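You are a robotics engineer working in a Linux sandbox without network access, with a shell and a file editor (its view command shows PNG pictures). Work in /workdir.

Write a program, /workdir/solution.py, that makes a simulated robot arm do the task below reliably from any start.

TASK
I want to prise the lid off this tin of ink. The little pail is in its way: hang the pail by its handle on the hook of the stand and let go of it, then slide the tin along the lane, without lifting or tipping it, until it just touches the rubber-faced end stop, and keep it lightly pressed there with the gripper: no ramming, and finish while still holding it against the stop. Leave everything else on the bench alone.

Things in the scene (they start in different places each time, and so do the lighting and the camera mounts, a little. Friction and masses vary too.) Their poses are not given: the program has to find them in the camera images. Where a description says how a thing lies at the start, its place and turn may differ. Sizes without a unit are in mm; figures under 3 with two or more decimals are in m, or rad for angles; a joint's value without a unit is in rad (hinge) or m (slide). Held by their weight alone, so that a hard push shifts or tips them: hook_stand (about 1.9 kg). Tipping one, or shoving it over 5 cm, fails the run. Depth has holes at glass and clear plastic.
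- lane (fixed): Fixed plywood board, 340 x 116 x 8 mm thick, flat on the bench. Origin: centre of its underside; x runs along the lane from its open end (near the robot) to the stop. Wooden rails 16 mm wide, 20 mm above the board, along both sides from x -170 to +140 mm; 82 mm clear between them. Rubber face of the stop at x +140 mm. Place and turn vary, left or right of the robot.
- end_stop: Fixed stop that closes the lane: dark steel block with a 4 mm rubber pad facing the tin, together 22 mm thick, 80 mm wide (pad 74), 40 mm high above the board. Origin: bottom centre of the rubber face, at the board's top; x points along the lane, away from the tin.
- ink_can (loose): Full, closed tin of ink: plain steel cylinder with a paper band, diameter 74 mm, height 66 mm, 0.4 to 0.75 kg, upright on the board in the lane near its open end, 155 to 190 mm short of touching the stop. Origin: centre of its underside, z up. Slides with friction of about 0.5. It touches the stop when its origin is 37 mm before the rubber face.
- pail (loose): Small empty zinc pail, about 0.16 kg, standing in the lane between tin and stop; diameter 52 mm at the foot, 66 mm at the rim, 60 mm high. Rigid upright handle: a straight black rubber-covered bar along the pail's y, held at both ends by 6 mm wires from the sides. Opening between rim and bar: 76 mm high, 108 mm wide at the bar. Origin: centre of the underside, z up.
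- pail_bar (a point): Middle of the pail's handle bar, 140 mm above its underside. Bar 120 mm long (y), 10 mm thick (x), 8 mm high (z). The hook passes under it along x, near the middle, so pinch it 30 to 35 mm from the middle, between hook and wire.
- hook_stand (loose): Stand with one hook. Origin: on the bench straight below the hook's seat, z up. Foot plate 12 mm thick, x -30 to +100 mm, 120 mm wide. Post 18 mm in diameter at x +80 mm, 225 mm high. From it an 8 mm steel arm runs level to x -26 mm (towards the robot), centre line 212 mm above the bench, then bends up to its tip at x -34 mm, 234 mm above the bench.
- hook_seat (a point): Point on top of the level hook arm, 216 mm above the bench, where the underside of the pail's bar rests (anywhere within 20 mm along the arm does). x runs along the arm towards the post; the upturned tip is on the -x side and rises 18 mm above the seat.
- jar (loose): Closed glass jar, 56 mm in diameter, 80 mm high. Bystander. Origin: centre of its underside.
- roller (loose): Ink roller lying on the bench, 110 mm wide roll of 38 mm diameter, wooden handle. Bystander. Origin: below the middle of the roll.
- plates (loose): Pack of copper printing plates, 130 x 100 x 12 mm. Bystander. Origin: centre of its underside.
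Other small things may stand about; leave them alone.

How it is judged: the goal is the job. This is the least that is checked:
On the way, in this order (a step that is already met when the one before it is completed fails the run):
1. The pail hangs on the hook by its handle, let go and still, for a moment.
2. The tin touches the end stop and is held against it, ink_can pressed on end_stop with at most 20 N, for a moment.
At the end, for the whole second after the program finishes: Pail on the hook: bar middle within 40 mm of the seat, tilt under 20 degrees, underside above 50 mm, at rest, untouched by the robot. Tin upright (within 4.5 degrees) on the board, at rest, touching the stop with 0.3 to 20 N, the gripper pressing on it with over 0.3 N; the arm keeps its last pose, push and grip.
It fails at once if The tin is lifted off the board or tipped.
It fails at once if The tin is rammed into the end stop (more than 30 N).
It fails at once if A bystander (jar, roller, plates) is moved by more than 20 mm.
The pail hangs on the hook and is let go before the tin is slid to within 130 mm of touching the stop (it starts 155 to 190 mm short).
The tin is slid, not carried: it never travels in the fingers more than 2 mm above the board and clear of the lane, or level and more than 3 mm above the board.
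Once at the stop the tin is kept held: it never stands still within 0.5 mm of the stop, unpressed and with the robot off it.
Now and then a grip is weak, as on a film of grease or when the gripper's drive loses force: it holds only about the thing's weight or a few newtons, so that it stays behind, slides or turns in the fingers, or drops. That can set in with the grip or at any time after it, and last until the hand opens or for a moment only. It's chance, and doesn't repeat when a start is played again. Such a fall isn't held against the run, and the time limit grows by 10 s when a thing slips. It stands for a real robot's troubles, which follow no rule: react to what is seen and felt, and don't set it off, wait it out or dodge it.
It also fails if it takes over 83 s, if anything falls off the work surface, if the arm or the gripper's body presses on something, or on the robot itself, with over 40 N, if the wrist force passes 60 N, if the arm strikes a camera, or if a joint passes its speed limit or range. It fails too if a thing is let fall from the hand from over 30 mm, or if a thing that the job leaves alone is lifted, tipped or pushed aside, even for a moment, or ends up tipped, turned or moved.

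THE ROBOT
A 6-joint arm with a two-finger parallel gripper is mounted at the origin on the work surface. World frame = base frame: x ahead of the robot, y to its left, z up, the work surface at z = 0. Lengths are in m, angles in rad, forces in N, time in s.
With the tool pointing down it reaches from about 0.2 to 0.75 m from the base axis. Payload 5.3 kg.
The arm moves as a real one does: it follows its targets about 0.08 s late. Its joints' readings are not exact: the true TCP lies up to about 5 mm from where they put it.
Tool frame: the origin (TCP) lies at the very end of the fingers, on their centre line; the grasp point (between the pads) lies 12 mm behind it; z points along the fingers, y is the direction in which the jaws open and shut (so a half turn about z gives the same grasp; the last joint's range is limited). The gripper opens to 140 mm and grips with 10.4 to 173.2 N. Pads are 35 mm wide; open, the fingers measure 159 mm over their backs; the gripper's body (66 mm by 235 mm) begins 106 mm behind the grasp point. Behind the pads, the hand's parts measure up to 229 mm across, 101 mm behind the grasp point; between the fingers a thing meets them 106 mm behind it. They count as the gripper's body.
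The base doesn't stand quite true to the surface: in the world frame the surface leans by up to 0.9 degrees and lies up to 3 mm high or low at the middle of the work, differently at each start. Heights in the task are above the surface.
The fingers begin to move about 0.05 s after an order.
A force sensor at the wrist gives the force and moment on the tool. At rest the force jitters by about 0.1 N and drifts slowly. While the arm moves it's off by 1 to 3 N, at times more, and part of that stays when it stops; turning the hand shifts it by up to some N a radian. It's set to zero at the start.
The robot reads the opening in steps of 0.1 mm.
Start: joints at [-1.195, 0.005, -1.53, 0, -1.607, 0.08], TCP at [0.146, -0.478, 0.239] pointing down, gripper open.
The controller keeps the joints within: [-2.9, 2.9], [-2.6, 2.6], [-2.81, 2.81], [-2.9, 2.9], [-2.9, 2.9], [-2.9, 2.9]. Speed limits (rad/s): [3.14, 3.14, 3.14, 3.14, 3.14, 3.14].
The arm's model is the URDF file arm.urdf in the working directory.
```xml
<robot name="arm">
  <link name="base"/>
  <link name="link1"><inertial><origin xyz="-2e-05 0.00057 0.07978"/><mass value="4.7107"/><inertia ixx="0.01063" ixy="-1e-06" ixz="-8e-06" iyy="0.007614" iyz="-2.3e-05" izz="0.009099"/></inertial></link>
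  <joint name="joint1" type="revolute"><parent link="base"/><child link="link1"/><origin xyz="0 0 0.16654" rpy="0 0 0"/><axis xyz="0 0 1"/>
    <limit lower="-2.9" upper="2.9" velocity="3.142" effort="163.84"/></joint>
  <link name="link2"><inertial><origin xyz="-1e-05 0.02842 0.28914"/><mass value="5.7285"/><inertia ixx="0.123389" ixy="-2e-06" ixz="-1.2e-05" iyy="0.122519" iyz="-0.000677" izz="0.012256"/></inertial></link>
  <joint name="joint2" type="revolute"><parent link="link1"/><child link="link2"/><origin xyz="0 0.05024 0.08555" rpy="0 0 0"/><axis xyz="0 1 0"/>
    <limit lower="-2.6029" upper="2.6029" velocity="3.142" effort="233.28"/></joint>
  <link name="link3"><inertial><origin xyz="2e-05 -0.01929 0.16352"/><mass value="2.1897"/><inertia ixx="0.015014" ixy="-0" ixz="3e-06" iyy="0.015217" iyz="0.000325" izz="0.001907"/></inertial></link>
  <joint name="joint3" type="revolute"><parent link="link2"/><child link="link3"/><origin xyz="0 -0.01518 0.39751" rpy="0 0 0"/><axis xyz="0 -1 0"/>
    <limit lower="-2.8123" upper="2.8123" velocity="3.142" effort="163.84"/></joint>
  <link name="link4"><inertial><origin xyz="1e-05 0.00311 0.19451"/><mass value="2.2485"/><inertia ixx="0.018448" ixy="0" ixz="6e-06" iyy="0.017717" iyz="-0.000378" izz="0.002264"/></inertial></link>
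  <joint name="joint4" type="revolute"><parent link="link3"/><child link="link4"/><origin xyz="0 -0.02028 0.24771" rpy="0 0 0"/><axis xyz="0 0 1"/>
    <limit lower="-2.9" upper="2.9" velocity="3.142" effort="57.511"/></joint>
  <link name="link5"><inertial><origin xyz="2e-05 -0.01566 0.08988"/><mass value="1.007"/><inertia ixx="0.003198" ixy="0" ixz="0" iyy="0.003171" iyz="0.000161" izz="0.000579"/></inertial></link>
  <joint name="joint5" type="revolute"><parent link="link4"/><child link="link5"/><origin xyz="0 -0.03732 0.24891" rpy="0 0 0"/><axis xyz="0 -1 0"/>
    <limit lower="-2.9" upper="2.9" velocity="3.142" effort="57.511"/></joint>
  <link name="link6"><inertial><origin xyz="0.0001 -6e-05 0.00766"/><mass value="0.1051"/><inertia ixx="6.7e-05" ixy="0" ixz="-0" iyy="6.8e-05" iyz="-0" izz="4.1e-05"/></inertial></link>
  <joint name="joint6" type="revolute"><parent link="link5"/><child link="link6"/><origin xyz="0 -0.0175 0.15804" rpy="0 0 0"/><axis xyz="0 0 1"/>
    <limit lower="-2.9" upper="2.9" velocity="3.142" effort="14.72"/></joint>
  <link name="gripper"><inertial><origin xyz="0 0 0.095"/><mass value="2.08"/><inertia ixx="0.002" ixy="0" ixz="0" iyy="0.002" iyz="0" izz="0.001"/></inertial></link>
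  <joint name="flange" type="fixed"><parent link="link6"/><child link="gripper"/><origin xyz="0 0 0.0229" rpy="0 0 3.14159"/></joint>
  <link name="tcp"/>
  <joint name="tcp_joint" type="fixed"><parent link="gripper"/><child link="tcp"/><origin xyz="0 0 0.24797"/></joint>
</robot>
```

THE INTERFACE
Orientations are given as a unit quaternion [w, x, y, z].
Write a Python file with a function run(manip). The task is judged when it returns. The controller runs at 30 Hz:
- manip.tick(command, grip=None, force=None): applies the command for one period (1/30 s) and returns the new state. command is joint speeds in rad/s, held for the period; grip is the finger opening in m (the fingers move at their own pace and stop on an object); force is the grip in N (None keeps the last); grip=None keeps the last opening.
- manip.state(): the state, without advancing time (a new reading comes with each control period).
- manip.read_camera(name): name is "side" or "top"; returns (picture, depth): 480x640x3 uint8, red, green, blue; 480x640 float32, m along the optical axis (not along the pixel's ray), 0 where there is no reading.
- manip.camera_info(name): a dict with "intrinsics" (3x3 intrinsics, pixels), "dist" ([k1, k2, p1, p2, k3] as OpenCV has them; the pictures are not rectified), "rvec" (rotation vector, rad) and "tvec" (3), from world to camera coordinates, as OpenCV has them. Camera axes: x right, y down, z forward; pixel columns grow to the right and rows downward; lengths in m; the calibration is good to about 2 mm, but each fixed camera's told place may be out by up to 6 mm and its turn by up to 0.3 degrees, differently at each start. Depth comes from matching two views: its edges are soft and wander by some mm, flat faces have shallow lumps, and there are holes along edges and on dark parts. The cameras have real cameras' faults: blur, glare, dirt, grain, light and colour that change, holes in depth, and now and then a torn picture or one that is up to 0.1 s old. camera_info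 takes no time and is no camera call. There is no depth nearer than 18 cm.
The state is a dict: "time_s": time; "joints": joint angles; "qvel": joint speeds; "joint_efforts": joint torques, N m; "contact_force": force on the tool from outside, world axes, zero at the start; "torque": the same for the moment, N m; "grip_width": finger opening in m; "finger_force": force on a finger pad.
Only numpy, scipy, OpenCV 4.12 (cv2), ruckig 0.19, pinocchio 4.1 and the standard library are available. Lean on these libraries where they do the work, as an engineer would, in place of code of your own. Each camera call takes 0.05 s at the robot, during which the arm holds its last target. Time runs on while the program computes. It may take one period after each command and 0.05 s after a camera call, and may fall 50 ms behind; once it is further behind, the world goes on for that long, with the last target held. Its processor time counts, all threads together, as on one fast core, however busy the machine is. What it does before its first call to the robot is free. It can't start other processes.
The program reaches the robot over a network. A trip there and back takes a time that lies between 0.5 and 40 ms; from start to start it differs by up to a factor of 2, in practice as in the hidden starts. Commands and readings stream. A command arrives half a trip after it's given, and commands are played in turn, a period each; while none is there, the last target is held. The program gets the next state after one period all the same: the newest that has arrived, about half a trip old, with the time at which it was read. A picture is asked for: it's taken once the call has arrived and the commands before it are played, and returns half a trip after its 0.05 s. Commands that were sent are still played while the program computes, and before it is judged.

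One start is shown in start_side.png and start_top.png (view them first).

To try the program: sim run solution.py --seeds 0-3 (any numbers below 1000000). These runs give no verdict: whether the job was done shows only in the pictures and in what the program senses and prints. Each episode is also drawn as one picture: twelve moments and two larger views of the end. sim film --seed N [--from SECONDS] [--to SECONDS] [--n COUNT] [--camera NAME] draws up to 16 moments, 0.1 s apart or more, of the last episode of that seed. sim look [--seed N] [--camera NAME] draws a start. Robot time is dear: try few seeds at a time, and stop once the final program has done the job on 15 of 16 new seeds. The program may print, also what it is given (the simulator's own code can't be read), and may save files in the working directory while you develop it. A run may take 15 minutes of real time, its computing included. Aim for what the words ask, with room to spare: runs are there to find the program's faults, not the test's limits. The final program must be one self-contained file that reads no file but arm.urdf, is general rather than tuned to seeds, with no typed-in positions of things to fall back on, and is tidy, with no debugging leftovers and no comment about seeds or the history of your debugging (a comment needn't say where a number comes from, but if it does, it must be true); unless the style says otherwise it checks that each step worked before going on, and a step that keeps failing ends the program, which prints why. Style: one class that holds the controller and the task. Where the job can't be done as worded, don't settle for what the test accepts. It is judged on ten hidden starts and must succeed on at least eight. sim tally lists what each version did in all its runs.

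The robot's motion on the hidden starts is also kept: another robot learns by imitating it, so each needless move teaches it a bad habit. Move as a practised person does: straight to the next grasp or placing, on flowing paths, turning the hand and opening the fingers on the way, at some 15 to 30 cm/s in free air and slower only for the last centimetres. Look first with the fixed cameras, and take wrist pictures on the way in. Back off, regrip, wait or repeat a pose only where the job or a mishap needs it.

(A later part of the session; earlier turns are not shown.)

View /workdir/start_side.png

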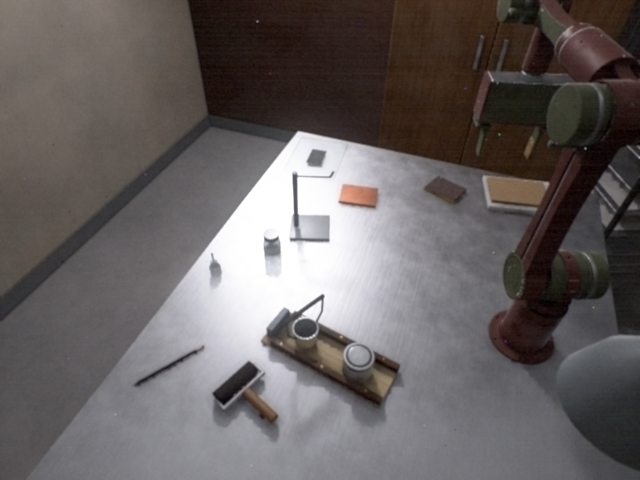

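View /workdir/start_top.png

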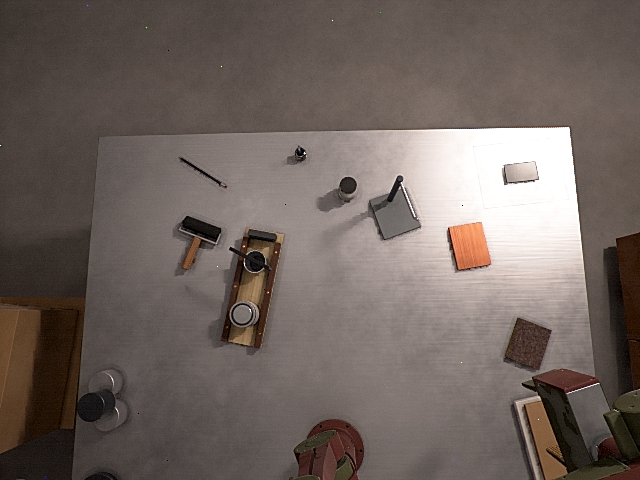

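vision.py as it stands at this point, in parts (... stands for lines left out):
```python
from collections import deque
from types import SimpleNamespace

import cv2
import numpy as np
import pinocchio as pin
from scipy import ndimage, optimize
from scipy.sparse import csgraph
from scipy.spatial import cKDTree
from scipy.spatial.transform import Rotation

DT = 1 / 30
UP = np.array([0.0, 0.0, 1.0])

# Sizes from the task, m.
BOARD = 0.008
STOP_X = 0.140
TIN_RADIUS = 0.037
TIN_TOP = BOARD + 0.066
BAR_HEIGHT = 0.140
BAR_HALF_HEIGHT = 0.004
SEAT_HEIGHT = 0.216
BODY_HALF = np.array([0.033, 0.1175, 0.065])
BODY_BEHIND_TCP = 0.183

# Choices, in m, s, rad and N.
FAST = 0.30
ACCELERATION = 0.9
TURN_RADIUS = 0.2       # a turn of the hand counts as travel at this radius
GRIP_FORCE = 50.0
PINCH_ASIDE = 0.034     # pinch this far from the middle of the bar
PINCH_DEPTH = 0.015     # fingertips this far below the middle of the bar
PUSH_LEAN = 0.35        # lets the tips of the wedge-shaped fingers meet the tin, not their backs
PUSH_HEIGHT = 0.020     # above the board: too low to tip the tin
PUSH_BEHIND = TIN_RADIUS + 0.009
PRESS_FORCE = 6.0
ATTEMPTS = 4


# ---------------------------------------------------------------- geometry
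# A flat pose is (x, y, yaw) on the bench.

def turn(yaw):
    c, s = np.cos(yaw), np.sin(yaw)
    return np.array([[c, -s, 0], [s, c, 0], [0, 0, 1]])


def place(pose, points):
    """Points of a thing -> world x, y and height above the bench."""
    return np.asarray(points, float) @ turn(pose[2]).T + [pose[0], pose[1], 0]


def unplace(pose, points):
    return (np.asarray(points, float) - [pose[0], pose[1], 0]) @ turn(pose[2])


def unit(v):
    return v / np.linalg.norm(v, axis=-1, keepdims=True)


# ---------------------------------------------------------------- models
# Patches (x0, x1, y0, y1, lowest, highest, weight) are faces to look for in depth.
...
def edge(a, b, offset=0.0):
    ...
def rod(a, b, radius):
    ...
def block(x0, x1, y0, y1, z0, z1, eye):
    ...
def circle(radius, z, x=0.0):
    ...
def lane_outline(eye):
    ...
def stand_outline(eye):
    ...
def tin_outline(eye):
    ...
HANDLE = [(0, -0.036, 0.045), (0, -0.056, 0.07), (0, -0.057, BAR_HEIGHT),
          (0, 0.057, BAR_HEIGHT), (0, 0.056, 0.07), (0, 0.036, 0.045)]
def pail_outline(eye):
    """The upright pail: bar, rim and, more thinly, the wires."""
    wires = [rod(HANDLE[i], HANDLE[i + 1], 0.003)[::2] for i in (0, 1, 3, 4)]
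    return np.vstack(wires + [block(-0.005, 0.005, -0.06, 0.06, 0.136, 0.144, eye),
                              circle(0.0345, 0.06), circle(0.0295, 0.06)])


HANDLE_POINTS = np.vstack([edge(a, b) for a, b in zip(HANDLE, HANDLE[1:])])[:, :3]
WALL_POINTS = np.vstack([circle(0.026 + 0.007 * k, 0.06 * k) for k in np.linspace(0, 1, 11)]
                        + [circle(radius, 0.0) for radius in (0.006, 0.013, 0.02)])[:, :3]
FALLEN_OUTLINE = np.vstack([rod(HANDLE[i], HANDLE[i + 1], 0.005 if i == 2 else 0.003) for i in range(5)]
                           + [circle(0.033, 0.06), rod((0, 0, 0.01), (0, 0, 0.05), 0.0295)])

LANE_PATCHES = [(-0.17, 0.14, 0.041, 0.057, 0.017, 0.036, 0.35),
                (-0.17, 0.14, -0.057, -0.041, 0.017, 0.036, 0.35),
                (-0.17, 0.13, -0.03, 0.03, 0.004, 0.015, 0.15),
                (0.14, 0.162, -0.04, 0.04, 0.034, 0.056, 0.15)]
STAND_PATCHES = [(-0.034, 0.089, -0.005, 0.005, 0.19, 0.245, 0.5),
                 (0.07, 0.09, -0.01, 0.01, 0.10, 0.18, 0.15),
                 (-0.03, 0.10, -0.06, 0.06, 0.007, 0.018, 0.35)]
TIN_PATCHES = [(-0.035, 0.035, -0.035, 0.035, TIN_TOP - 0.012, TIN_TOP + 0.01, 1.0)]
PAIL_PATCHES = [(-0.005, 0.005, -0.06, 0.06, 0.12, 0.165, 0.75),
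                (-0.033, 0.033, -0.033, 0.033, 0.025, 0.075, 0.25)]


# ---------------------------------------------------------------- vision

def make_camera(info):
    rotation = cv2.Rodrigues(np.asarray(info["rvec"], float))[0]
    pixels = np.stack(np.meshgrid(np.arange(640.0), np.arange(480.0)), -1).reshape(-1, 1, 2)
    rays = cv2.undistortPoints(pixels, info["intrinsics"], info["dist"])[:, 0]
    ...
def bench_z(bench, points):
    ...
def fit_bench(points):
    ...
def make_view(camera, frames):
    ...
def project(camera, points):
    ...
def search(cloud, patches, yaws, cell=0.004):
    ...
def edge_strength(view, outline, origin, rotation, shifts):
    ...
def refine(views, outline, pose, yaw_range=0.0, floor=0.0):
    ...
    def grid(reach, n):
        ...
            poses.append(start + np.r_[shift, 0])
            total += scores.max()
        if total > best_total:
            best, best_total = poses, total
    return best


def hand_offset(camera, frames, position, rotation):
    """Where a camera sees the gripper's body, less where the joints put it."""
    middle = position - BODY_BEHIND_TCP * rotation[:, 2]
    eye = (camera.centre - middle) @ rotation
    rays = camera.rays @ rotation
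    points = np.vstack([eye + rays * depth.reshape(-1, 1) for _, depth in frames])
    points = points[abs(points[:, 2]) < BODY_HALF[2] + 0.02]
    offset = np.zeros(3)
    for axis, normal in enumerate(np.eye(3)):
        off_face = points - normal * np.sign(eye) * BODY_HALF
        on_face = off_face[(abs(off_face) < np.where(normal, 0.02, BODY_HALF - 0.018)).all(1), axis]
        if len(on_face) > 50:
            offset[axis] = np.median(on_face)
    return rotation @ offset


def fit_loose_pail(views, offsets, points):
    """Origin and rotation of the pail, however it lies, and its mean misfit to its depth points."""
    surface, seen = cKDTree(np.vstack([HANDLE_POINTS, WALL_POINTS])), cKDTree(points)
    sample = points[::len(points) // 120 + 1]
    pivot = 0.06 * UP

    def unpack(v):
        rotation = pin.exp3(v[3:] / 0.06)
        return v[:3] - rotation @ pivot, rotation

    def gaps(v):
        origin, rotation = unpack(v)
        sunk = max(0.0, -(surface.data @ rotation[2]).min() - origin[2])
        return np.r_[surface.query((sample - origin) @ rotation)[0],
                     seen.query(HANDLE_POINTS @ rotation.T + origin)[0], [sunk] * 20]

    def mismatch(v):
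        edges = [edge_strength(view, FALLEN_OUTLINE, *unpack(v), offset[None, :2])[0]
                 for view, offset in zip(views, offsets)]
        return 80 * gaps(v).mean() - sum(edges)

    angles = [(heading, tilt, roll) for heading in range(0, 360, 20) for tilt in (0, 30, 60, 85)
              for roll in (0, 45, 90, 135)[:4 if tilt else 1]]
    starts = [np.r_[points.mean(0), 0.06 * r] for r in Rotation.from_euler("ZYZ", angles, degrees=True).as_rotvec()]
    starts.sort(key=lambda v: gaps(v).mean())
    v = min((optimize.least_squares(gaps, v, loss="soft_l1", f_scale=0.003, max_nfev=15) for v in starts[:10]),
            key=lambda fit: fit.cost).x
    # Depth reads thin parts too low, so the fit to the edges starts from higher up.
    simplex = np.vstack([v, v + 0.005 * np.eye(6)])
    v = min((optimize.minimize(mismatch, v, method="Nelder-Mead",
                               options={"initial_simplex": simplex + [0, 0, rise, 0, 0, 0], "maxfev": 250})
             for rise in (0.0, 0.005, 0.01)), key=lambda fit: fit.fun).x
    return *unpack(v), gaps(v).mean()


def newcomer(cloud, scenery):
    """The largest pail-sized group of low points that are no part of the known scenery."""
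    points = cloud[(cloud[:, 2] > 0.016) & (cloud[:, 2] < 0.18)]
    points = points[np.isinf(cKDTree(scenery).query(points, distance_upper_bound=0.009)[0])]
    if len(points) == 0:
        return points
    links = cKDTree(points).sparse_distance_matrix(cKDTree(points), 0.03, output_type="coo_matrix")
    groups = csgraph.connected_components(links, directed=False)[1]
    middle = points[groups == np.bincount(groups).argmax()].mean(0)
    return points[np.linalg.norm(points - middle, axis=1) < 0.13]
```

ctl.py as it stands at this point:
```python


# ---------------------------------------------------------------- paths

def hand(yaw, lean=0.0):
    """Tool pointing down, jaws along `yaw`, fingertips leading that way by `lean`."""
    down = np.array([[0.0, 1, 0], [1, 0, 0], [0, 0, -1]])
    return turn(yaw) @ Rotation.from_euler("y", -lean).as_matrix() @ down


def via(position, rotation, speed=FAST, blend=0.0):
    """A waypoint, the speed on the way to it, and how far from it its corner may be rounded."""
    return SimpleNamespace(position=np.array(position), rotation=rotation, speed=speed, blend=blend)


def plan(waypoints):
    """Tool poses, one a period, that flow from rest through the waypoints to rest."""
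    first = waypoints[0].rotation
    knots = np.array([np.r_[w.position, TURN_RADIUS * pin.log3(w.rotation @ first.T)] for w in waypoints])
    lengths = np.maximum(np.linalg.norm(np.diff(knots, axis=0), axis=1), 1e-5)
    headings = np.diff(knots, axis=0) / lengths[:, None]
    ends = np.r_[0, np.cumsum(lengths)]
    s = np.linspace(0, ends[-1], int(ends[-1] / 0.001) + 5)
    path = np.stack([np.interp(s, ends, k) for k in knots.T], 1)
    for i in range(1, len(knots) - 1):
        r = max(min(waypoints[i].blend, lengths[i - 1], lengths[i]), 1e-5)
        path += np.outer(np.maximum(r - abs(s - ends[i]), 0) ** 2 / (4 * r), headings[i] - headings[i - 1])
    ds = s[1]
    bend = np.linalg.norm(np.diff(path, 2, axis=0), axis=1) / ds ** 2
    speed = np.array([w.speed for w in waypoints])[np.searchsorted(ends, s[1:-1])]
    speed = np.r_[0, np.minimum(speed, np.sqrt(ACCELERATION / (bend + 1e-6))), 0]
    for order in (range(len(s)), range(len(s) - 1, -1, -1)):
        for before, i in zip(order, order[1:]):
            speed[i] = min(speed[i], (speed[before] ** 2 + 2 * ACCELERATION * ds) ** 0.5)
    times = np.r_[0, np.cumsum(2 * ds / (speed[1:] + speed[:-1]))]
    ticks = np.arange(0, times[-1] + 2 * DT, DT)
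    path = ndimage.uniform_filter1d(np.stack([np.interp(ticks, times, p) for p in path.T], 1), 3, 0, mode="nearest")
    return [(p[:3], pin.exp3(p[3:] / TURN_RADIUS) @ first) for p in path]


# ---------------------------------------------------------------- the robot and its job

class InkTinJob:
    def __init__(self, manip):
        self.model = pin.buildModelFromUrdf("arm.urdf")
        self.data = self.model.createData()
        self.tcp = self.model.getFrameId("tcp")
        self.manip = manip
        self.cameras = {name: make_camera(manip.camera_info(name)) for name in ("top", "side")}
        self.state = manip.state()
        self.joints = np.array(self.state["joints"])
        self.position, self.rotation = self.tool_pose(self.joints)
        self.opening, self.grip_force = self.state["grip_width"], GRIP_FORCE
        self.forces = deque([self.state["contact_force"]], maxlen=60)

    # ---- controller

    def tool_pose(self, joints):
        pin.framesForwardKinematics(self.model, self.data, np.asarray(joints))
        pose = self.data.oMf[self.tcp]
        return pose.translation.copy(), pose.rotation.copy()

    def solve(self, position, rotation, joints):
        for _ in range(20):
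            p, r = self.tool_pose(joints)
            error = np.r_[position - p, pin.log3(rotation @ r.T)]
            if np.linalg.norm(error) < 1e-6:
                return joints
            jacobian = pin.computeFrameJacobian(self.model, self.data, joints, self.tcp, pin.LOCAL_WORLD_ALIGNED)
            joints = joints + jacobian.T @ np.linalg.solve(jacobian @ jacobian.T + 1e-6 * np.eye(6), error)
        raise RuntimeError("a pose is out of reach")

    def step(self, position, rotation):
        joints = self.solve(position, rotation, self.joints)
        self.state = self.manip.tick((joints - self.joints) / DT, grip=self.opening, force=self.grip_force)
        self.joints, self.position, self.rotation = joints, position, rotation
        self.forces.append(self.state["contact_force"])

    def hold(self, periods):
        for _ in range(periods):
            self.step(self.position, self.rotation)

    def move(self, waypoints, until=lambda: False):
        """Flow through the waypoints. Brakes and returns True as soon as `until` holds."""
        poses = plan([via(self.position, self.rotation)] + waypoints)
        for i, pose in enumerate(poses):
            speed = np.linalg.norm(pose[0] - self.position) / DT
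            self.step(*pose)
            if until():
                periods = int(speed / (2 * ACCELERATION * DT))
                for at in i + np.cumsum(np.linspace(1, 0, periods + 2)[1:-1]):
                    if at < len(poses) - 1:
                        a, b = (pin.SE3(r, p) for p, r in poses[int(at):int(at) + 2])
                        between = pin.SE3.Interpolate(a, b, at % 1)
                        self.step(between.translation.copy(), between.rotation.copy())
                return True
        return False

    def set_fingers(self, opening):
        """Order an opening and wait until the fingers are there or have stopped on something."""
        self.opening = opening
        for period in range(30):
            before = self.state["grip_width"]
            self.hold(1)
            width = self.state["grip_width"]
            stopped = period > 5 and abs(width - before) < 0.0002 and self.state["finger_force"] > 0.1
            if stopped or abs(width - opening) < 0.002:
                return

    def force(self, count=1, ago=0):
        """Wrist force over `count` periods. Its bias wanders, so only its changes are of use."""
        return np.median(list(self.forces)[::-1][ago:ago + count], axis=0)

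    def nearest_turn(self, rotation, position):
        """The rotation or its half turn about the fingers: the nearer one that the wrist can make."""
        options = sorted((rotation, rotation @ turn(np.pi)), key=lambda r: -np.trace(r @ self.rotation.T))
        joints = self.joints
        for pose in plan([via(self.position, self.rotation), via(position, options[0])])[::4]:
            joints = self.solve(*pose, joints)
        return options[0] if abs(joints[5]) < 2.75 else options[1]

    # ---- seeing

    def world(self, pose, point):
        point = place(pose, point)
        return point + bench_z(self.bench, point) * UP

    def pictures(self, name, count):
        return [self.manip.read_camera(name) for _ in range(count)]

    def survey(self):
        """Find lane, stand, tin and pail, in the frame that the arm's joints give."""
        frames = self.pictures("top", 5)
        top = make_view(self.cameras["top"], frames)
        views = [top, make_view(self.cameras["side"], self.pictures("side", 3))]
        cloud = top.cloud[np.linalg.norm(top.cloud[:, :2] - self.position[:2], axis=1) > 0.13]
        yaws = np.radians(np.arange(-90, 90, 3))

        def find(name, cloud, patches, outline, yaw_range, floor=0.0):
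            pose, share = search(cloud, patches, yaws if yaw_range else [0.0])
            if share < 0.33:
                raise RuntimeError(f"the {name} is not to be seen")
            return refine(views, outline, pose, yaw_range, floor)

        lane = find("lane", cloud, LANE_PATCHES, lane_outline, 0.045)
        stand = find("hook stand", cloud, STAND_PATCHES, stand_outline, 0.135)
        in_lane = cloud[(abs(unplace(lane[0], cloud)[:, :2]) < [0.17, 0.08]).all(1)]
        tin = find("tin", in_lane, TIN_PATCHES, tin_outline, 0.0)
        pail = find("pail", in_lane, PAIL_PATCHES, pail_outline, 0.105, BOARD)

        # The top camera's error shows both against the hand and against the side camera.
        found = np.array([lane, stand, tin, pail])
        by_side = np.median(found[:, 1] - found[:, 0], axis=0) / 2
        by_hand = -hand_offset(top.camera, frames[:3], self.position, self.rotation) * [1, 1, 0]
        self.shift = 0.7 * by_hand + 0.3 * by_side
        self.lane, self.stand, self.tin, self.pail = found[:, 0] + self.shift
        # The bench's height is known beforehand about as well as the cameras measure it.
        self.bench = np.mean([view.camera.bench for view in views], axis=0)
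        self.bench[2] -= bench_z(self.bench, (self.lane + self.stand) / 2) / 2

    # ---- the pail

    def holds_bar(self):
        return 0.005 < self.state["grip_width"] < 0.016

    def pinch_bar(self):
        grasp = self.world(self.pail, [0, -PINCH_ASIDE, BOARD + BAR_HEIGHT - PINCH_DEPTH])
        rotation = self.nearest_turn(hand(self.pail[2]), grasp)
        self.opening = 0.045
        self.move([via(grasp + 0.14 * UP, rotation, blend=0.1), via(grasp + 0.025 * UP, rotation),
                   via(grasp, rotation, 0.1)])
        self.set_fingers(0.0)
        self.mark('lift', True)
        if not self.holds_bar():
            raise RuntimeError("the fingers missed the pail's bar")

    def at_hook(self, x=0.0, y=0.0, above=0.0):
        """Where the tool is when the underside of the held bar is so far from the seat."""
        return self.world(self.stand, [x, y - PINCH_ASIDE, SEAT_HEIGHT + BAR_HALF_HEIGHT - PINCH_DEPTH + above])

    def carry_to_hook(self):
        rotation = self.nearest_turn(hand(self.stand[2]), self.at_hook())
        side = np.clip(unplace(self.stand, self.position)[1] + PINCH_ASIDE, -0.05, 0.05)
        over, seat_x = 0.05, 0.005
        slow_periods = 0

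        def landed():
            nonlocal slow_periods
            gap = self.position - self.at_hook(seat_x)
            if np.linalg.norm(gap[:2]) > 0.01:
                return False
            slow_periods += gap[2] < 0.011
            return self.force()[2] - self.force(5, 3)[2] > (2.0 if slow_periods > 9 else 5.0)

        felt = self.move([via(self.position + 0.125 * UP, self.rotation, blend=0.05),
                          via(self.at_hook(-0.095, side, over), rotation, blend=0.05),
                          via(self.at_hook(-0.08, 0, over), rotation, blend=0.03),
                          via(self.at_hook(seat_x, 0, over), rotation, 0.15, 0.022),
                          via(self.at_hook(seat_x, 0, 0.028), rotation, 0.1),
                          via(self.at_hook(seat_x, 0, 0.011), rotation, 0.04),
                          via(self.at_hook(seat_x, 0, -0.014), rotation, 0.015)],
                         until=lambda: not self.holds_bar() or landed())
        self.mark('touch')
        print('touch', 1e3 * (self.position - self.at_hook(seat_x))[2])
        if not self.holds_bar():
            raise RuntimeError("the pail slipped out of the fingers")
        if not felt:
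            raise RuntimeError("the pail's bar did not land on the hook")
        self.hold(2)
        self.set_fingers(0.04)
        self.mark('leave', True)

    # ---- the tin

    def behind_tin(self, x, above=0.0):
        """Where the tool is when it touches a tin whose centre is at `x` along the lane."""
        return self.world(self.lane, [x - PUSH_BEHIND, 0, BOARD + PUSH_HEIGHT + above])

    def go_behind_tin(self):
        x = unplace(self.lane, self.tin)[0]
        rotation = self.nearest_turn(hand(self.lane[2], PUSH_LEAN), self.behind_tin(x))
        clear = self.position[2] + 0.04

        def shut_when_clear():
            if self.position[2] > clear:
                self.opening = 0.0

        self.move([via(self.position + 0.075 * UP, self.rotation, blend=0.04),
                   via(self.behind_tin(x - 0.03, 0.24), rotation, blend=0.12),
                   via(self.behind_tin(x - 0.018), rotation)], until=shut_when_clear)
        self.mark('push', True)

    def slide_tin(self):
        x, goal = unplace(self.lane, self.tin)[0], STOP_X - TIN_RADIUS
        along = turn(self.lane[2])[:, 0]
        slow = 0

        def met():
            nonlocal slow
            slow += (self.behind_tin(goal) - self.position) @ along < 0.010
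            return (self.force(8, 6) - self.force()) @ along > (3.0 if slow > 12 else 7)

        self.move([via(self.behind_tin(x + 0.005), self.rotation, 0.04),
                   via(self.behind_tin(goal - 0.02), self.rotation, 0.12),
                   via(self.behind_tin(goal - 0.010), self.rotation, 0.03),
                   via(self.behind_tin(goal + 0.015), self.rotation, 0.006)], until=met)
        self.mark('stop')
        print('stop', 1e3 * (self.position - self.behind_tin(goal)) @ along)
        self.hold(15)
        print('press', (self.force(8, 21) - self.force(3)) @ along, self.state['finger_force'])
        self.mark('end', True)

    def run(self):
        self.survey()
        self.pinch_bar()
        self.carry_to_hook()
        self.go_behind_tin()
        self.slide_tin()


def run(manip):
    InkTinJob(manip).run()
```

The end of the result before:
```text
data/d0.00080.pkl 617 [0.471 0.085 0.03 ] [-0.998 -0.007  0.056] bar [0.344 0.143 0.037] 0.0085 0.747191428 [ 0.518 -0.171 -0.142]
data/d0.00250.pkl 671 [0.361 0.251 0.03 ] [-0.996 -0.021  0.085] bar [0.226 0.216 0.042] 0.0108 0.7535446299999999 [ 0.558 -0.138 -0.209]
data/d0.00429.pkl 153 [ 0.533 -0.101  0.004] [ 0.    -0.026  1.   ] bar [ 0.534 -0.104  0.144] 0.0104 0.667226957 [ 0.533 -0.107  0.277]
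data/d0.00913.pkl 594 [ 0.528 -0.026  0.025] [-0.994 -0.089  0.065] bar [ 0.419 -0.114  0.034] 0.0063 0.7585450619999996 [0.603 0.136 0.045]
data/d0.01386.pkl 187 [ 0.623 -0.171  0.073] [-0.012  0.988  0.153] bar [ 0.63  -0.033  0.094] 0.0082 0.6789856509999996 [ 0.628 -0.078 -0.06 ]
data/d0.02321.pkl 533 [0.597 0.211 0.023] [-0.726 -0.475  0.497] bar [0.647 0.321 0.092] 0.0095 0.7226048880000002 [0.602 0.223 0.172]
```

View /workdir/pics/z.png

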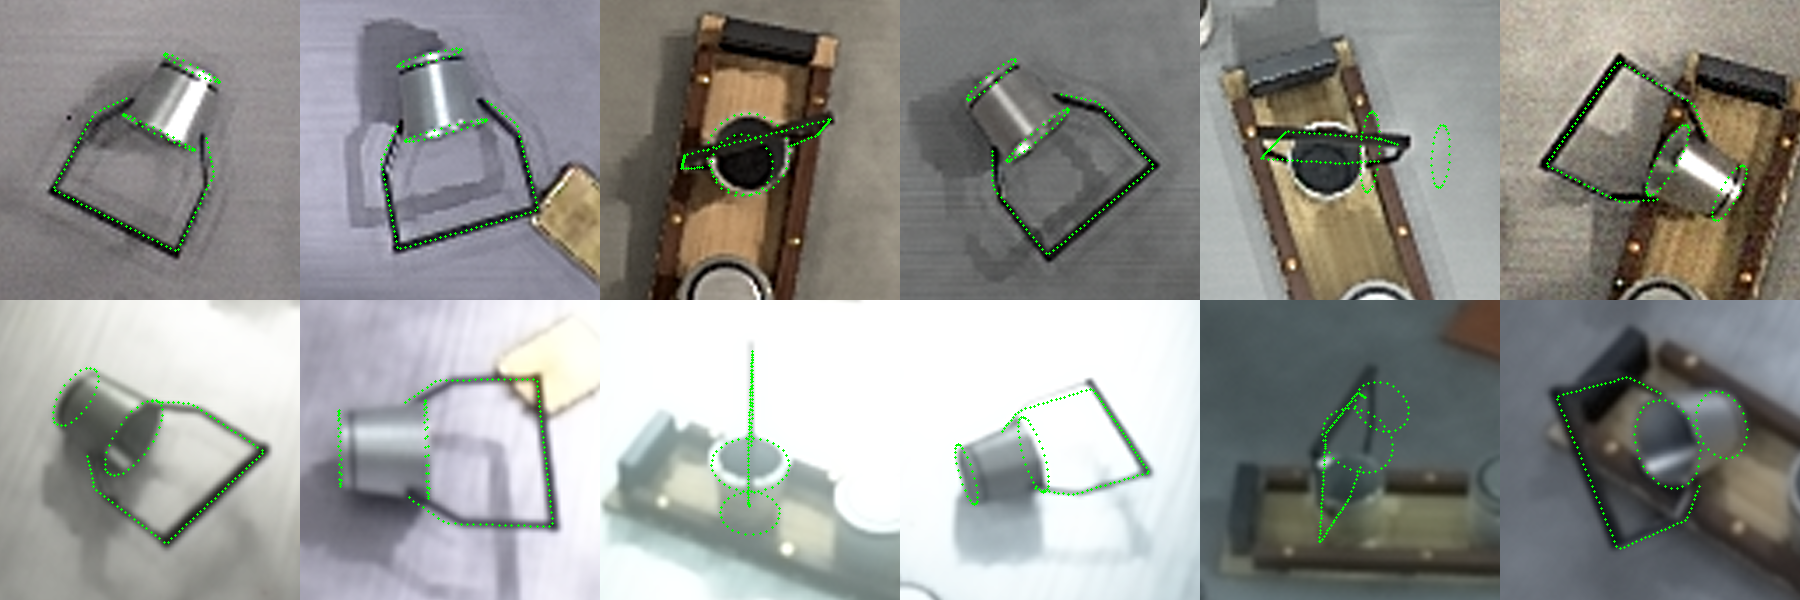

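```bash
cd /workdir; python3 - <<'E'
s=open('vision.py').read()
s='''"""Hang the pail on the hook, then slide the tin of ink up to the end stop and hold it there.

Things are found in depth and placed exactly by their edges in colour. The pail is lowered until
the wrist feels the hook; the tin is pushed low down with shut fingers until the wrist feels the
stop. A pail that slips out is looked for, stood up if it lies, and taken again.
"""
'''+s
s=s.replace("UP = np.array([0.0, 0.0, 1.0])\n","UP = np.array([0.0, 0.0, 1.0])\nTOOL_DOWN = np.array([[0.0, 1, 0], [1, 0, 0], [0, 0, -1]])      # fingers along -z, jaws along x\nTOOL_LEVEL = np.array([[0.0, 0, -1], [-1, 0, 0], [0, 1, 0]])    # fingers along -x, jaws along z\n")
s=s.replace("BODY_BEHIND_TCP = 0.183\n","""BODY_BEHIND_TCP = 0.183
# Boxes round the gripper's body, its neck and the wrist: middle behind the TCP, half sizes.
HAND_BOXES = [(BODY_BEHIND_TCP, BODY_HALF + 0.012), (0.31, np.full(3, 0.06)), (0.43, np.full(3, 0.11))]
""")
s=s.replace("PINCH_DEPTH = 0.015 ","PINCH_DEPTH = 0.018 ").replace("GRIP_FORCE = 50.0\n","JOINT_SPEED = 2.2\nJOINT_RANGE = np.array([2.8, 2.5, 2.72, 2.8, 2.3, 2.8])\nGRIP_FORCE = 50.0\nFIRM_GRIP_FORCE = 120.0\nBAR_OPENING = 0.042\n")
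s=s.replace("PRESS_FORCE = 6.0\nATTEMPTS = 4","PRESS_FORCE = 7.0       # on top of the tin's friction\nKNOCK_FORCE = 15.0\nATTEMPTS = 6")
s=s.replace("TIN_RADIUS + 0.009","TIN_RADIUS + 0.008")
s=s.replace('''    """Origin and rotation of the pail, however it lies, and its mean misfit to its depth points."""''','''    """Origin and rotation of the pail, however it stands or lies, from its depth points and the views."""''')
a=s.index("    simplex = np.vstack([v, v + 0.005");b=s.index("\n\ndef newcomer")
s=s[:a]+'''    starts = [v + [0, 0, rise, 0, 0, 0] for rise in (0.0, 0.005, 0.01)]
    cloud = views[0].cloud
    standing, share = search(cloud[level_distance(cloud, points.mean(0)) < 0.1], PAIL_PATCHES, YAWS)
    if share > FOUND:
        x, y, yaw = refine(views, pail_outline, standing, 0.105, BOARD / 2)[0]
        starts += [np.array([x, y, pivot[2] + floor, 0, 0, 0.06 * yaw]) for floor in (0, BOARD)]
    fits = [optimize.minimize(mismatch, v, method="Nelder-Mead",
                              options={"initial_simplex": np.vstack([v, v + 0.005 * np.eye(6)]), "maxfev": 250})
            for v in starts]
    return unpack(min(fits, key=lambda fit: fit.fun).x)
'''+s[b:]
s=s.replace('''def unit(v):''','''def level_distance(points, point):
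    return np.linalg.norm(points[..., :2] - point[:2], axis=-1)


def unit(v):''')
s=s.replace("0.025, 0.075, 0.25)]\n","0.025, 0.075, 0.25)]\nYAWS = np.radians(np.arange(-90, 90, 3))\nFOUND = 0.33            # share of its patches that a thing must fill\n")
c=open('ctl.py').read()
c=c[:c.index('# ---------------------------------------------------------------- the robot')]
c=c.replace('''    down = np.array([[0.0, 1, 0], [1, 0, 0], [0, 0, -1]])
    return turn(yaw) @ Rotation.from_euler("y", -lean).as_matrix() @ down
''','''    return turn(yaw) @ raise_x(lean) @ TOOL_DOWN


def nearest_turn(rotation, now):
    """The tool rotation or its half turn about the fingers, whichever is nearer to `now`."""
    return max((rotation, rotation @ turn(np.pi)), key=lambda r: np.trace(r @ now.T))
''')
s=s.replace('''def place(pose''','''def raise_x(angle):
    return pin.exp3(np.array([0.0, -angle, 0.0]))


def place(pose''',1)
c=c.replace('''def via(''','''def both_ways(rotation):
    """The rotation as a rotation vector, the short way round and the long."""
    short = pin.log3(rotation)
    angle = np.linalg.norm(short)
    return [short, short * (1 - 2 * np.pi / angle)] if angle > 1e-3 else [short]


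def via(''')
c=c.replace('''    knots = np.array([np.r_[w.position, TURN_RADIUS * pin.log3(w.rotation @ first.T)] for w in waypoints])
''','''    turns = [np.zeros(3)]
    for w in waypoints[1:]:
        turns.append(min(both_ways(w.rotation @ first.T), key=lambda v: np.linalg.norm(v - turns[-1])))
    knots = np.c_[[w.position for w in waypoints], TURN_RADIUS * np.array(turns)]
''')
c+='''# ---------------------------------------------------------------- the robot and its job

class InkTinJob:
    def __init__(self, manip):
        self.model = pin.buildModelFromUrdf("arm.urdf")
        self.data = self.model.createData()
        self.tcp = self.model.getFrameId("tcp")
        self.manip = manip
        self.cameras = {name: make_camera(manip.camera_info(name)) for name in ("top", "side")}
        self.state = manip.state()
        self.forces = deque([self.state["contact_force"]] * 30, maxlen=30)
        # What has been ordered; the arm follows a little later.
        self.joints = np.array(self.state["joints"])
        self.position, self.rotation = self.tool_pose(self.joints)
        self.opening, self.grip_force = self.state["grip_width"], GRIP_FORCE

    def run(self):
        self.survey()
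        self.hang_pail()
        self.slide_tin()

    # ---- controller

    def tool_pose(self, joints):
        pin.framesForwardKinematics(self.model, self.data, joints)
        pose = self.data.oMf[self.tcp]
        return pose.translation.copy(), pose.rotation.copy()

    def solve(self, position, rotation, joints):
        """Joints near the given ones that put the tool at a pose, or None."""
        for _ in range(20):
            p, r = self.tool_pose(joints)
            error = np.r_[position - p, pin.log3(rotation @ r.T)]
            if np.linalg.norm(error) < 1e-6:
                return joints
            jacobian = pin.computeFrameJacobian(self.model, self.data, joints, self.tcp, pin.LOCAL_WORLD_ALIGNED)
            joints = joints + jacobian.T @ np.linalg.solve(jacobian @ jacobian.T + 1e-6 * np.eye(6), error)
        return None

    def step(self, position, rotation):
        """Order the next tool pose: in one period, or more if a joint would be too fast."""
        joints = self.solve(position, rotation, self.joints)
        if joints is None or (abs(joints) > self.model.upperPositionLimit - 0.02).any():
            raise RuntimeError("the path leaves the arm's range")
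        periods = int(abs(joints - self.joints).max() / (JOINT_SPEED * DT)) + 1
        for _ in range(periods):
            self.state = self.manip.tick((joints - self.joints) / (periods * DT), self.opening, self.grip_force)
            self.forces.appendleft(self.state["contact_force"])
        self.joints, self.position, self.rotation = joints, position, rotation

    def hold(self, periods):
        for _ in range(periods):
            self.step(self.position, self.rotation)

    def move(self, waypoints, until=lambda: False):
        """Flow through the waypoints. Brakes and returns True as soon as `until` holds."""
        poses = plan([via(self.position, self.rotation)] + waypoints)
        for i, pose in enumerate(poses):
            speed = np.linalg.norm(pose[0] - self.position) / DT
            self.step(*pose)
            if until():
                periods = int(speed / (2 * ACCELERATION * DT))
                for at in i + np.cumsum(np.linspace(1, 0, periods + 2)[1:-1]):
                    if at < len(poses) - 1:
                        a, b = (pin.SE3(r, p) for p, r in poses[int(at):int(at) + 2])
                        between = pin.SE3.Interpolate(a, b, at % 1)
                        self.step(between.translation.copy(), between.rotation.copy())
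                return True
        return False

    def set_fingers(self, opening):
        """Order an opening and wait until the fingers are there or have stopped on something."""
        self.opening = opening
        for period in range(30):
            before = self.state["grip_width"]
            self.hold(1)
            width = self.state["grip_width"]
            stopped = period > 5 and abs(width - before) < 0.0002 and self.state["finger_force"] > 0.1
            if abs(width - opening) < 0.002 or (stopped and width > opening):
                return

    def force(self, count=1, ago=0):
        """Wrist force over `count` periods. Its bias wanders, so only its changes are of use."""
        return np.median(list(self.forces)[ago:ago + count], axis=0)

    def knocked(self):
        return np.linalg.norm(self.force() - self.force(5, 5)) > KNOCK_FORCE

    def feeler(self, goal, direction, creep, force):
        """A test for touching something on the way to `goal`; keenest once the tool creeps steadily."""
        creeping = 0

        def touched():
            nonlocal creeping
            ahead = (goal - self.position) @ direction
            if np.linalg.norm(goal - self.position) > 0.035:
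                return False
            creeping += ahead < creep
            return (self.force(6, 4) - self.force()) @ direction > (force if creeping > 9 else force + 2)

        return touched

    # ---- routes

    def hand_is_clear(self, position, rotation):
        """Whether the hand keeps off the bench, the things on it and the arm's own column."""
        for behind, half in HAND_BOXES:
            middle = position - behind * rotation[:, 2]
            if middle[2] < abs(rotation[2]) @ half or np.hypot(*middle[:2]) < 0.17:
                return False
            if (abs((self.obstacles - middle) @ rotation) < half).all(1).sum() > 2:
                return False
        return True

    def can_follow(self, waypoints, clear=lambda position, rotation: True):
        joints = self.joints
        poses = plan([via(self.position, self.rotation)] + waypoints)
        for pose in poses[::4] + poses[-1:]:
            before, joints = joints, self.solve(*pose, joints)
            if joints is None or (abs(joints) > JOINT_RANGE).any() or abs(joints - before).max() > 0.6:
                return False
            if not clear(*pose):
                return False
        return True

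    def ways_to_grasp(self, grasp, rotation):
        """Routes down to a grasp, for either half turn of the hand, the least turning first."""
        near = grasp - 0.03 * rotation[:, 2]
        above = np.r_[(grasp - 0.06 * rotation[:, 2])[:2], TRAVEL_HEIGHT]
        halfway = np.r_[(self.position + above)[:2] / 2, TRAVEL_HEIGHT]
        turns = [v for r in (rotation, rotation @ turn(np.pi)) for v in both_ways(r @ self.rotation.T)]
        for v in sorted(turns, key=np.linalg.norm)[:3]:
            turned = pin.exp3(v) @ self.rotation
            yield [via(halfway, pin.exp3(v / 2) @ self.rotation, blend=0.2), via(above, turned, blend=0.1),
                   via(near, turned, blend=0.01), via(grasp, turned, 0.1)]

    def above_here(self, height=TRAVEL_HEIGHT):
        return via(np.r_[self.position[:2], max(height, self.position[2] + 0.03)], self.rotation, blend=0.045)

    # ---- seeing

    def world(self, pose, point):
        point = place(pose, point)
        return point + bench_z(self.bench, point) * UP

    def pictures(self, name, count):
        return [self.manip.read_camera(name) for _ in range(count)]

    def look(self, name, count):
        return make_view(self.cameras[name], self.pictures(name, count))

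    def survey(self):
        """Find lane, stand, tin and pail, in the frame that the arm's joints give."""
        for tries_left in (2, 1, 0):
            frames = self.pictures("top", 5)
            views = [make_view(self.cameras["top"], frames), self.look("side", 3)]
            cloud = views[0].cloud[level_distance(views[0].cloud, self.position) > 0.13]
            try:
                found = find_things(views, cloud)
                break
            except RuntimeError:
                if not tries_left:
                    raise

        # The top camera's error shows both against the hand and against the side camera.
        self.side_offset = np.median(found[:, 1] - found[:, 0], axis=0)
        by_hand = -hand_offset(self.cameras["top"], frames[:3], self.position, self.rotation) * [1, 1, 0]
        self.shift = 0.7 * by_hand + 0.3 * self.side_offset / 2
        self.lane, self.stand, self.tin, pail = found[:, 0] + self.shift
        # The bench's height is known beforehand about as well as the cameras measure it.
        self.bench = np.mean([view.camera.bench for view in views], axis=0)
        self.bench[2] -= bench_z(self.bench, (self.lane + self.stand) / 2) / 2
        self.bar, self.pail_rotation = self.world(pail, (BOARD + BAR_HEIGHT) * UP), turn(pail[2])

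        on_pail = (abs(unplace(pail, cloud)[:, :2]) < [0.045, 0.085]).all(1) & (cloud[:, 2] > 0.03)
        self.scenery = cloud[(cloud[:, 2] > 0.008) & ~on_pail]
        self.obstacles = np.unique(np.round((self.scenery + self.shift) / 0.008), axis=0) * 0.008

    def pail_hangs(self):
        """Whether the bar shows on both sides of the hook from above, or the pail under it from the side."""
        x, y, z = unplace(self.stand, self.look("top", 1).cloud + self.shift).T
        bar = (abs(x) < 0.04) & (abs(abs(y) - 0.04) < 0.02) & (abs(z - SEAT_HEIGHT) < 0.03)
        if min((bar & (y > 0)).sum(), (bar & (y < 0)).sum()) >= 8:
            return True
        x, y, z = unplace(self.stand, self.look("side", 3).unsmeared).T
        return ((np.hypot(x, y) < 0.05) & (z > 0.075) & (z < 0.15)).sum() >= 50

    def stand_back(self):
        """Let go and swing the arm out of both cameras' way."""
        self.opening = BAR_OPENING
        bearing = np.arctan2(self.position[1], self.position[0])
        aside = np.clip(bearing - 0.8, -1.25, -0.55)
        yaw = np.arctan2(self.rotation[1, 1], self.rotation[0, 1]) + aside - self.joints[0]
        self.move([self.above_here(), via(turn(aside) @ [0.43, 0, 0.3], hand(yaw))])

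    def find_pail(self, near):
        views = [self.look("top", 5), self.look("side", 3)]
        cloud = views[0].unsmeared
        points = newcomer(cloud[level_distance(cloud, near) < 0.33], self.scenery)
        if len(points) < 40:
            raise RuntimeError("the pail is not to be seen any more")
        origin, rotation = fit_loose_pail(views, [np.zeros(3), self.side_offset], points)
        self.bar = self.world(self.shift, origin + BAR_HEIGHT * rotation[:, 2])
        upright = rotation[2, 2] > 0.99
        self.pail_rotation = turn(np.arctan2(rotation[1, 0], rotation[0, 0])) if upright else rotation

    # ---- the pail

    def hang_pail(self):
        """Ends with the pail seen on the hook and the fingers behind the tin."""
        for _ in range(ATTEMPTS):
            hung = False
            if self.pail_rotation[2, 2] < 0.7:
                self.stand_pail_up()
            else:
                hung = self.pinch_bar(self.way_to_bar()) and self.put_on_hook()
            last_held = self.position
            if hung:
                self.go_behind_tin()
                if self.pail_hangs():
                    return
            self.stand_back()
            if self.pail_hangs():
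                self.go_behind_tin()
                return
            print("The pail is not on the hook yet: looking for it.")
            self.find_pail(last_held)
        raise RuntimeError(f"the pail is not on the hook after {ATTEMPTS} tries")

    def way_to_bar(self):
        """A route to the bar that leaves the wrist enough range for the rest of the job."""
        pail = max((self.pail_rotation, self.pail_rotation @ turn(np.pi)),
                   key=lambda r: r[:, 0] @ turn(self.stand[2])[:, 0])
        for route in self.ways_to_grasp(self.bar + pail @ [0, -PINCH_ASIDE, -PINCH_DEPTH], pail @ TOOL_DOWN):
            hanging = turn(self.stand[2]) @ pail.T @ route[-1].rotation
            later = [via(self.at_hook(-0.095), hanging)] + self.way_behind_tin(hanging)
            if self.can_follow(route + later):
                self.hanging_rotation = hanging
                return route
        raise RuntimeError("the pail's bar is out of reach")

    def pinch_bar(self, route):
        self.opening, self.grip_force = BAR_OPENING, GRIP_FORCE
        if self.move(route, until=self.knocked):
            return False
        self.opening = 0.0
        self.hold(4)
        self.unloaded = self.force(3)[2]
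        self.set_fingers(0.0)
        return self.keep_bar()

    def keep_bar(self):
        """Whether the bar is between the fingers; squeezes harder if their force sags."""
        held = 0.005 < self.state["grip_width"] < 0.016
        if held and self.state["finger_force"] < 0.8 * GRIP_FORCE:
            self.grip_force = FIRM_GRIP_FORCE
        return held

    def at_hook(self, x, y=0.0, above=0.0):
        """Where the tool is when the underside of the held bar is so far from the seat."""
        return self.world(self.stand, [x, y - PINCH_ASIDE, SEAT_HEIGHT + BAR_HALF_HEIGHT - PINCH_DEPTH + above])

    def put_on_hook(self):
        """Carry the bar over the hook's tip, lower it onto the arm and let go. False if it slips out."""
        rotation, over, x = self.hanging_rotation, 0.054, 0.005
        seat = self.at_hook(x)
        side = np.clip(unplace(self.stand, self.position)[1] + PINCH_ASIDE, -0.055, 0.055)
        landed = self.feeler(seat, -UP, 0.011, 2.0)
        stopped = self.move([self.above_here(seat[2] + over),
                             via(self.at_hook(-0.095, side, over), rotation, blend=0.05),
                             via(self.at_hook(-0.08, 0, over), rotation, blend=0.03),
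                             via(self.at_hook(x, 0, over), rotation, 0.15, 0.022),
                             via(seat + 0.03 * UP, rotation, 0.1),
                             via(seat + 0.011 * UP, rotation, 0.035),
                             via(seat - 0.01 * UP, rotation, 0.015)],
                            until=lambda: not self.keep_bar() or landed() or self.knocked())
        self.hold(2)
        if not self.keep_bar():
            print("The pail slipped out of the fingers.")
            return False
        if level_distance(self.position, seat) > 0.02:
            raise RuntimeError("the pail struck something on its way to the hook")
        if not stopped and self.force(3)[2] < self.unloaded - 1.0:
            raise RuntimeError("the hook did not take the pail's weight")
        self.set_fingers(BAR_OPENING)
        return True

    def stand_pail_up(self):
        """Pinch the lying pail's bar, swing the hand nearly level and set the pail on a free spot."""
        reach, carry, leave = self.way_to_stand_up()
        if not self.pinch_bar(reach):
            return
        self.grip_force = FIRM_GRIP_FORCE
        landed = self.feeler(carry[-1].position, -UP, 0.025, 2.5)
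        self.move(carry, until=lambda: not self.keep_bar() or landed() or self.knocked())
        self.set_fingers(BAR_OPENING)
        self.move(leave(self.position, self.rotation))

    def way_to_stand_up(self):
        def leave(position, rotation):
            back = position - 0.07 * rotation[:, 2]
            upright = Rotation.align_vectors([-UP], [rotation[:, 2]])[0].as_matrix() @ rotation
            return [via(back, rotation, 0.15, 0.015), via(back + 0.06 * UP, rotation, blend=0.03),
                    via(np.r_[position[:2], max(TRAVEL_HEIGHT, back[2] + 0.07)], upright)]

        pail = max((self.pail_rotation, self.pail_rotation @ turn(np.pi)), key=lambda r: r[2, 0])
        room = self.bar[2] - bench_z(self.bench, self.bar) - 0.004 - 0.03 * np.hypot(*pail[2, 1:])
        grasp = self.bar - np.clip(room, 0.002, PINCH_DEPTH) * pail[:, 0]
        spots = [self.world((0, 0, bearing), [radius, 0, 0.005])
                 for radius in (0.34, 0.41, 0.48, 0.55) for bearing in np.linspace(-0.6, 0.6, 9)]
        spots = [spot for spot in spots if (level_distance(self.obstacles, spot) < 0.08).sum() < 3
                 and level_distance(spot, self.stand) > 0.17]
        options = []
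        for reach in self.ways_to_grasp(grasp, pail @ TOOL_LEVEL):
            if not self.can_follow(reach, self.hand_is_clear):
                continue
            held = reach[-1].rotation
            for spot, heading in product(spots, np.radians([-130, -105, -80, 80, 105, 130])):
                standing = turn(np.arctan2(spot[1], spot[0]) + heading) @ raise_x(0.17)
                swing = standing @ pail.T
                goal = spot + BAR_HEIGHT * standing[:, 2] + swing @ (grasp - self.bar)
                effort = np.linalg.norm(goal - grasp) + TURN_RADIUS * np.linalg.norm(pin.log3(swing))
                carry = [via(np.r_[grasp[:2], 0.2], held, blend=0.06), via(goal + 0.1 * UP, swing @ held, blend=0.05),
                         via(goal + 0.013 * UP, swing @ held, 0.15), via(goal - 0.012 * UP, swing @ held, 0.015)]
                options.append((effort, reach, carry))
        for _, reach, carry in sorted(options, key=lambda option: option[0]):
            end = carry[-1].position, carry[-1].rotation
            if self.hand_is_clear(*end) and self.can_follow(reach + carry + leave(*end), self.hand_is_clear):
                return reach, carry, leave
        raise RuntimeError("the pail lies where the hand cannot stand it up")

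    # ---- the tin

    def behind_tin(self, x, above=0.0):
        """Where the tool is when it touches a tin whose centre is at `x` along the lane."""
        return self.world(self.lane, [x - PUSH_BEHIND, 0, BOARD + PUSH_HEIGHT + above])

    def way_behind_tin(self, now):
        x = unplace(self.lane, self.tin)[0]
        rotation = nearest_turn(hand(self.lane[2], PUSH_LEAN), now)
        return [via(self.behind_tin(x - 0.03, 0.24), rotation, blend=0.12), via(self.behind_tin(x - 0.016), rotation)]

    def go_behind_tin(self):
        def struck():
            if self.position[2] > SEAT_HEIGHT + 0.035:      # clear of the bar: shut the fingers on the way
                self.opening, self.grip_force = 0.0, GRIP_FORCE
            return self.knocked()

        if self.move([self.above_here()] + self.way_behind_tin(self.hanging_rotation), until=struck):
            raise RuntimeError("the hand struck something on its way to the tin")

    def slide_tin(self):
        along = turn(self.lane[2])[:, 0]
        start, goal = self.behind_tin(unplace(self.lane, self.tin)[0]), self.behind_tin(STOP_X - TIN_RADIUS)
        route = [via(start + 0.004 * along, self.rotation, 0.04), via(goal - 0.018 * along, self.rotation, 0.12),
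                 via(goal - 0.009 * along, self.rotation, 0.03), via(goal + 0.015 * along, self.rotation, 0.006)]
        for _ in range(ATTEMPTS):
            met = self.feeler(goal, along, 0.009, 3.0)
            if not self.move(route, until=lambda: met() or self.knocked()):
                raise RuntimeError("the end stop was not felt where it was seen")
            if self.press(along, sliding=self.force(8, 7) @ along):
                if (goal - self.position) @ along > 0.015:
                    raise RuntimeError("the tin is stuck short of the end stop")
                return
            route = [w for w in route[:-1] if (w.position - self.position) @ along > 0.001] + route[-1:]
        raise RuntimeError("the push against the end stop does not hold")

    def press(self, along, sliding):
        """Bring the push to a light, steady force above that of sliding. False if nothing resists."""
        steady = 0
        for period in range(45):
            error = PRESS_FORCE - (sliding - self.force(2) @ along)
            steady = steady + 1 if abs(error) < 2.0 else 0
            if steady == 10:
                return True
            advance = 0.0 if steady or period < 4 else 1.2e-5 * error
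            self.step(self.position + advance * along, self.rotation)
        return False


def run(manip):
    try:
        InkTinJob(manip).run()
        print("Done: the pail hangs on the hook and the tin is held against the stop.")
    except RuntimeError as reason:
        print(f"Stopped: {reason}.")
'''
s=s.replace("from types import","from itertools import product\nfrom types import").replace("FAST = 0.30\n","FAST = 0.30\nTRAVEL_HEIGHT = 0.275   # fingertips clear the hook stand\n")
s=s.replace('''def hand_offset(''','''def find_things(views, cloud):
    """Flat poses of lane, stand, tin and pail, as each of the views has them."""
    def find(name, points, patches, outline, yaw_range, floor=0.0):
        pose, share = search(points, patches, YAWS if yaw_range else [0.0])
        if share < FOUND:
            raise RuntimeError(f"the {name} is not to be seen")
        return refine(views, outline, pose, yaw_range, floor)

    lane = find("lane", cloud, LANE_PATCHES, lane_outline, 0.045)
    stand = find("hook stand", cloud, STAND_PATCHES, stand_outline, 0.135)
    in_lane = cloud[(abs(unplace(lane[0], cloud)[:, :2]) < [0.17, 0.08]).all(1)]
    tin = find("tin", in_lane, TIN_PATCHES, tin_outline, 0.0)
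    pail = find("pail", in_lane, PAIL_PATCHES, pail_outline, 0.105, BOARD)
    return np.array([lane, stand, tin, pail])


def hand_offset(''')
open('solution.py','w').write(s+c)
E
cat > dbg.py <<'E'

import pickle
np.set_printoptions(precision=2,suppress=True)
def run(manip):
    L=[];M=[];P=[]
    j=InkTinJob(manip);key='%.5f'%abs(j.cameras['top'].info['tvec'][0])
    st=j.step;drop=[None]
    def step(*a):
        if drop[0]==len(L):j.opening=.02
        st(*a);L.append(dict(j.state,cmd=j.position,p=j.tool_pose(j.state['joints'])[0],q=j.joints))
    j.step=step
    pc=j.pictures
    def pictures(n,c):
        P.append((n,pc(n,c)));return P[-1][1]
    j.pictures=pictures
    def wrap(n):
        f=getattr(j,n)
        def g(*a,**k):
            M.append((n,len(L)));i=len(L)
            if n=='put_on_hook' and drop[0] is None and key in DROPS:drop[0]=i+DROPS[key]
            r=f(*a,**k);x=''
            if n=='find_pail':x=(j.bar*1e3,j.pail_rotation[2])
            if n=='put_on_hook':x='dz %.1f ffmin %.0f'%(1e3*(j.position-j.at_hook(.005))[2],min(l['finger_force'] for l in L[i:-10] or L[i:]))
            if n=='press':u=turn(j.lane[2])[:,0];x='dx %.1f F %.1f finger %.1f'%(1e3*(j.position-j.behind_tin(.103))@u,k['sliding']-j.force(3)@u,j.state['finger_force'])
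            print('%.1f'%manip.state()['time_s'],n,r,x);return r
        setattr(j,n,g)
    for n in 'pinch_bar put_on_hook stand_pail_up find_pail pail_hangs press'.split():wrap(n)
    try: j.run()
    except RuntimeError as e: print('STOPPED',e)
    finally:
        pickle.dump((L,M,P,{c:v.info for c,v in j.cameras.items()},{k:v for k,v in vars(j).items() if isinstance(v,np.ndarray)}),open('data/f%s.pkl'%key,'wb'));print(key)
E
(cat solution.py dbg.py; echo "DROPS={'0.02321':22,'0.00080':40,'0.00429':14,'0.00913':35}") > try.py; sim run try.py --seeds 0,2,3,7
```

```text
seed 0: stopped at 36.09 s: the program stopped with an error, or used up its computing time (36.09 s, 2.31 s of it while the program computed)
  peaks (forces smoothed over 0.04 s; joint_speed as a share of its limit): {'wrist_N': 11.77, 'joint_speed': 0.4}
  printed:
    Traceback (most recent call last):
      File "/workdir/try.py", line 835, in run
        pickle.dump((L,M,P,{c:v.info for c,v in j.cameras.items()},{k:v for k,v in vars(j).items() if isinstance(v,np.ndarray)}),open('data/f%s.pkl'%key,'wb'));print(key)
        ~~~~~~~~~~~^^^^^^^^^^^^^^^^^^^^^^^^^^^^^^^^^^^^^^^^^^^^^^^^^^^^^^^^^^^^^^^^^^^^^^^^^^^^^^^^^^^^^^^^^^^^^^^^^^^^^^^^^^^^^^^^^^^^^^^^^^^^^^^^^^^^^^^^^^^^
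    OSError: [Errno 27] File too large
    4.8 pinch_bar True 
    The pail slipped out of the fingers.
    6.3 put_on_hook False dz 54.4 ffmin 50
    8.6 pail_hangs False 
    The pail is not on the hook yet: looking for it.
    9.7 find_pail None (array([ 406.69, -159.48,   35.62]), array([0.99, 0.06, 0.1 ]))
    12.8 pinch_bar True 
    18.5 stand_pail_up None 
    20.5 pail_hangs False 
    The pail is not on the hook yet: looking for it.
    22.0 find_pail None (array([ 442.38, -202.12,  134.1 ]), array([0., 0., 1.]))
    24.8 pinch_bar True 
    29.1 put_on_hook True dz -5.1 ffmin 54
    32.1 pail_hangs True 
    36.1 press True dx 0.9 F 8.2 finger 4.8
seed 2: ran (11.57 s, 1.19 s of it while the program computed)
  peaks (forces smoothed over 0.04 s; joint_speed as a share of its limit): {'wrist_N': 4.0, 'joint_speed': 0.2}
  printed:
    5.7 pinch_bar True 
    The pail slipped out of the fingers.
    6.8 put_on_hook False dz 54.1 ffmin 50
    9.1 pail_hangs False 
    The pail is not on the hook yet: looking for it.
    10.3 find_pail None (array([467.72, 293.22,  80.92]), array([-0.79,  0.54,  0.3 ]))
    STOPPED the pail lies where the hand cannot stand it up
    0.02321
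seed 3: ran (10.19 s, 1.18 s of it while the program computed)
  peaks (forces smoothed over 0.04 s; joint_speed as a share of its limit): {'wrist_N': 4.16, 'joint_speed': 0.29}
  printed:
    3.9 pinch_bar True 
    The pail slipped out of the fingers.
    5.6 put_on_hook False dz 53.0 ffmin 50
    7.8 pail_hangs False 
    The pail is not on the hook yet: looking for it.
    8.9 find_pail None (array([401.67, 200.43,  41.85]), array([-0.8 , -0.59,  0.09]))
    STOPPED the pail lies where the hand cannot stand it up
    0.00080
seed 7: ran (31.42 s, 1.5 s of it while the program computed)
  peaks (forces smoothed over 0.04 s; joint_speed as a share of its limit): {'wrist_N': 50.8, 'joint_speed': 0.38}
  printed:
    4.1 pinch_bar True 
    The pail slipped out of the fingers.
    4.8 put_on_hook False dz 38.6 ffmin 50
    7.1 pail_hangs False 
    The pail is not on the hook yet: looking for it.
    8.6 find_pail None (array([ 534.38, -106.61,  140.42]), array([0., 0., 1.]))
    11.5 pinch_bar True 
    16.4 put_on_hook True dz -9.1 ffmin 55
    19.5 pail_hangs True 
    24.9 press False dx 0.4 F 9.2 finger 5.1
    26.9 press False dx 1.1 F 9.2 finger 9.7
    28.8 press False dx 0.8 F 11.1 finger 15.3
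    30.1 press True dx 3.1 F 7.2 finger 18.9
    0.00429
seed 0 drawn, picture: /workdir/pics/film_28_0.png
seed 2 drawn, picture: /workdir/pics/film_28_2.png
seed 3 drawn, picture: /workdir/pics/film_28_3.png
seed 7 drawn, picture: /workdir/pics/film_28_7.png
4 run
```

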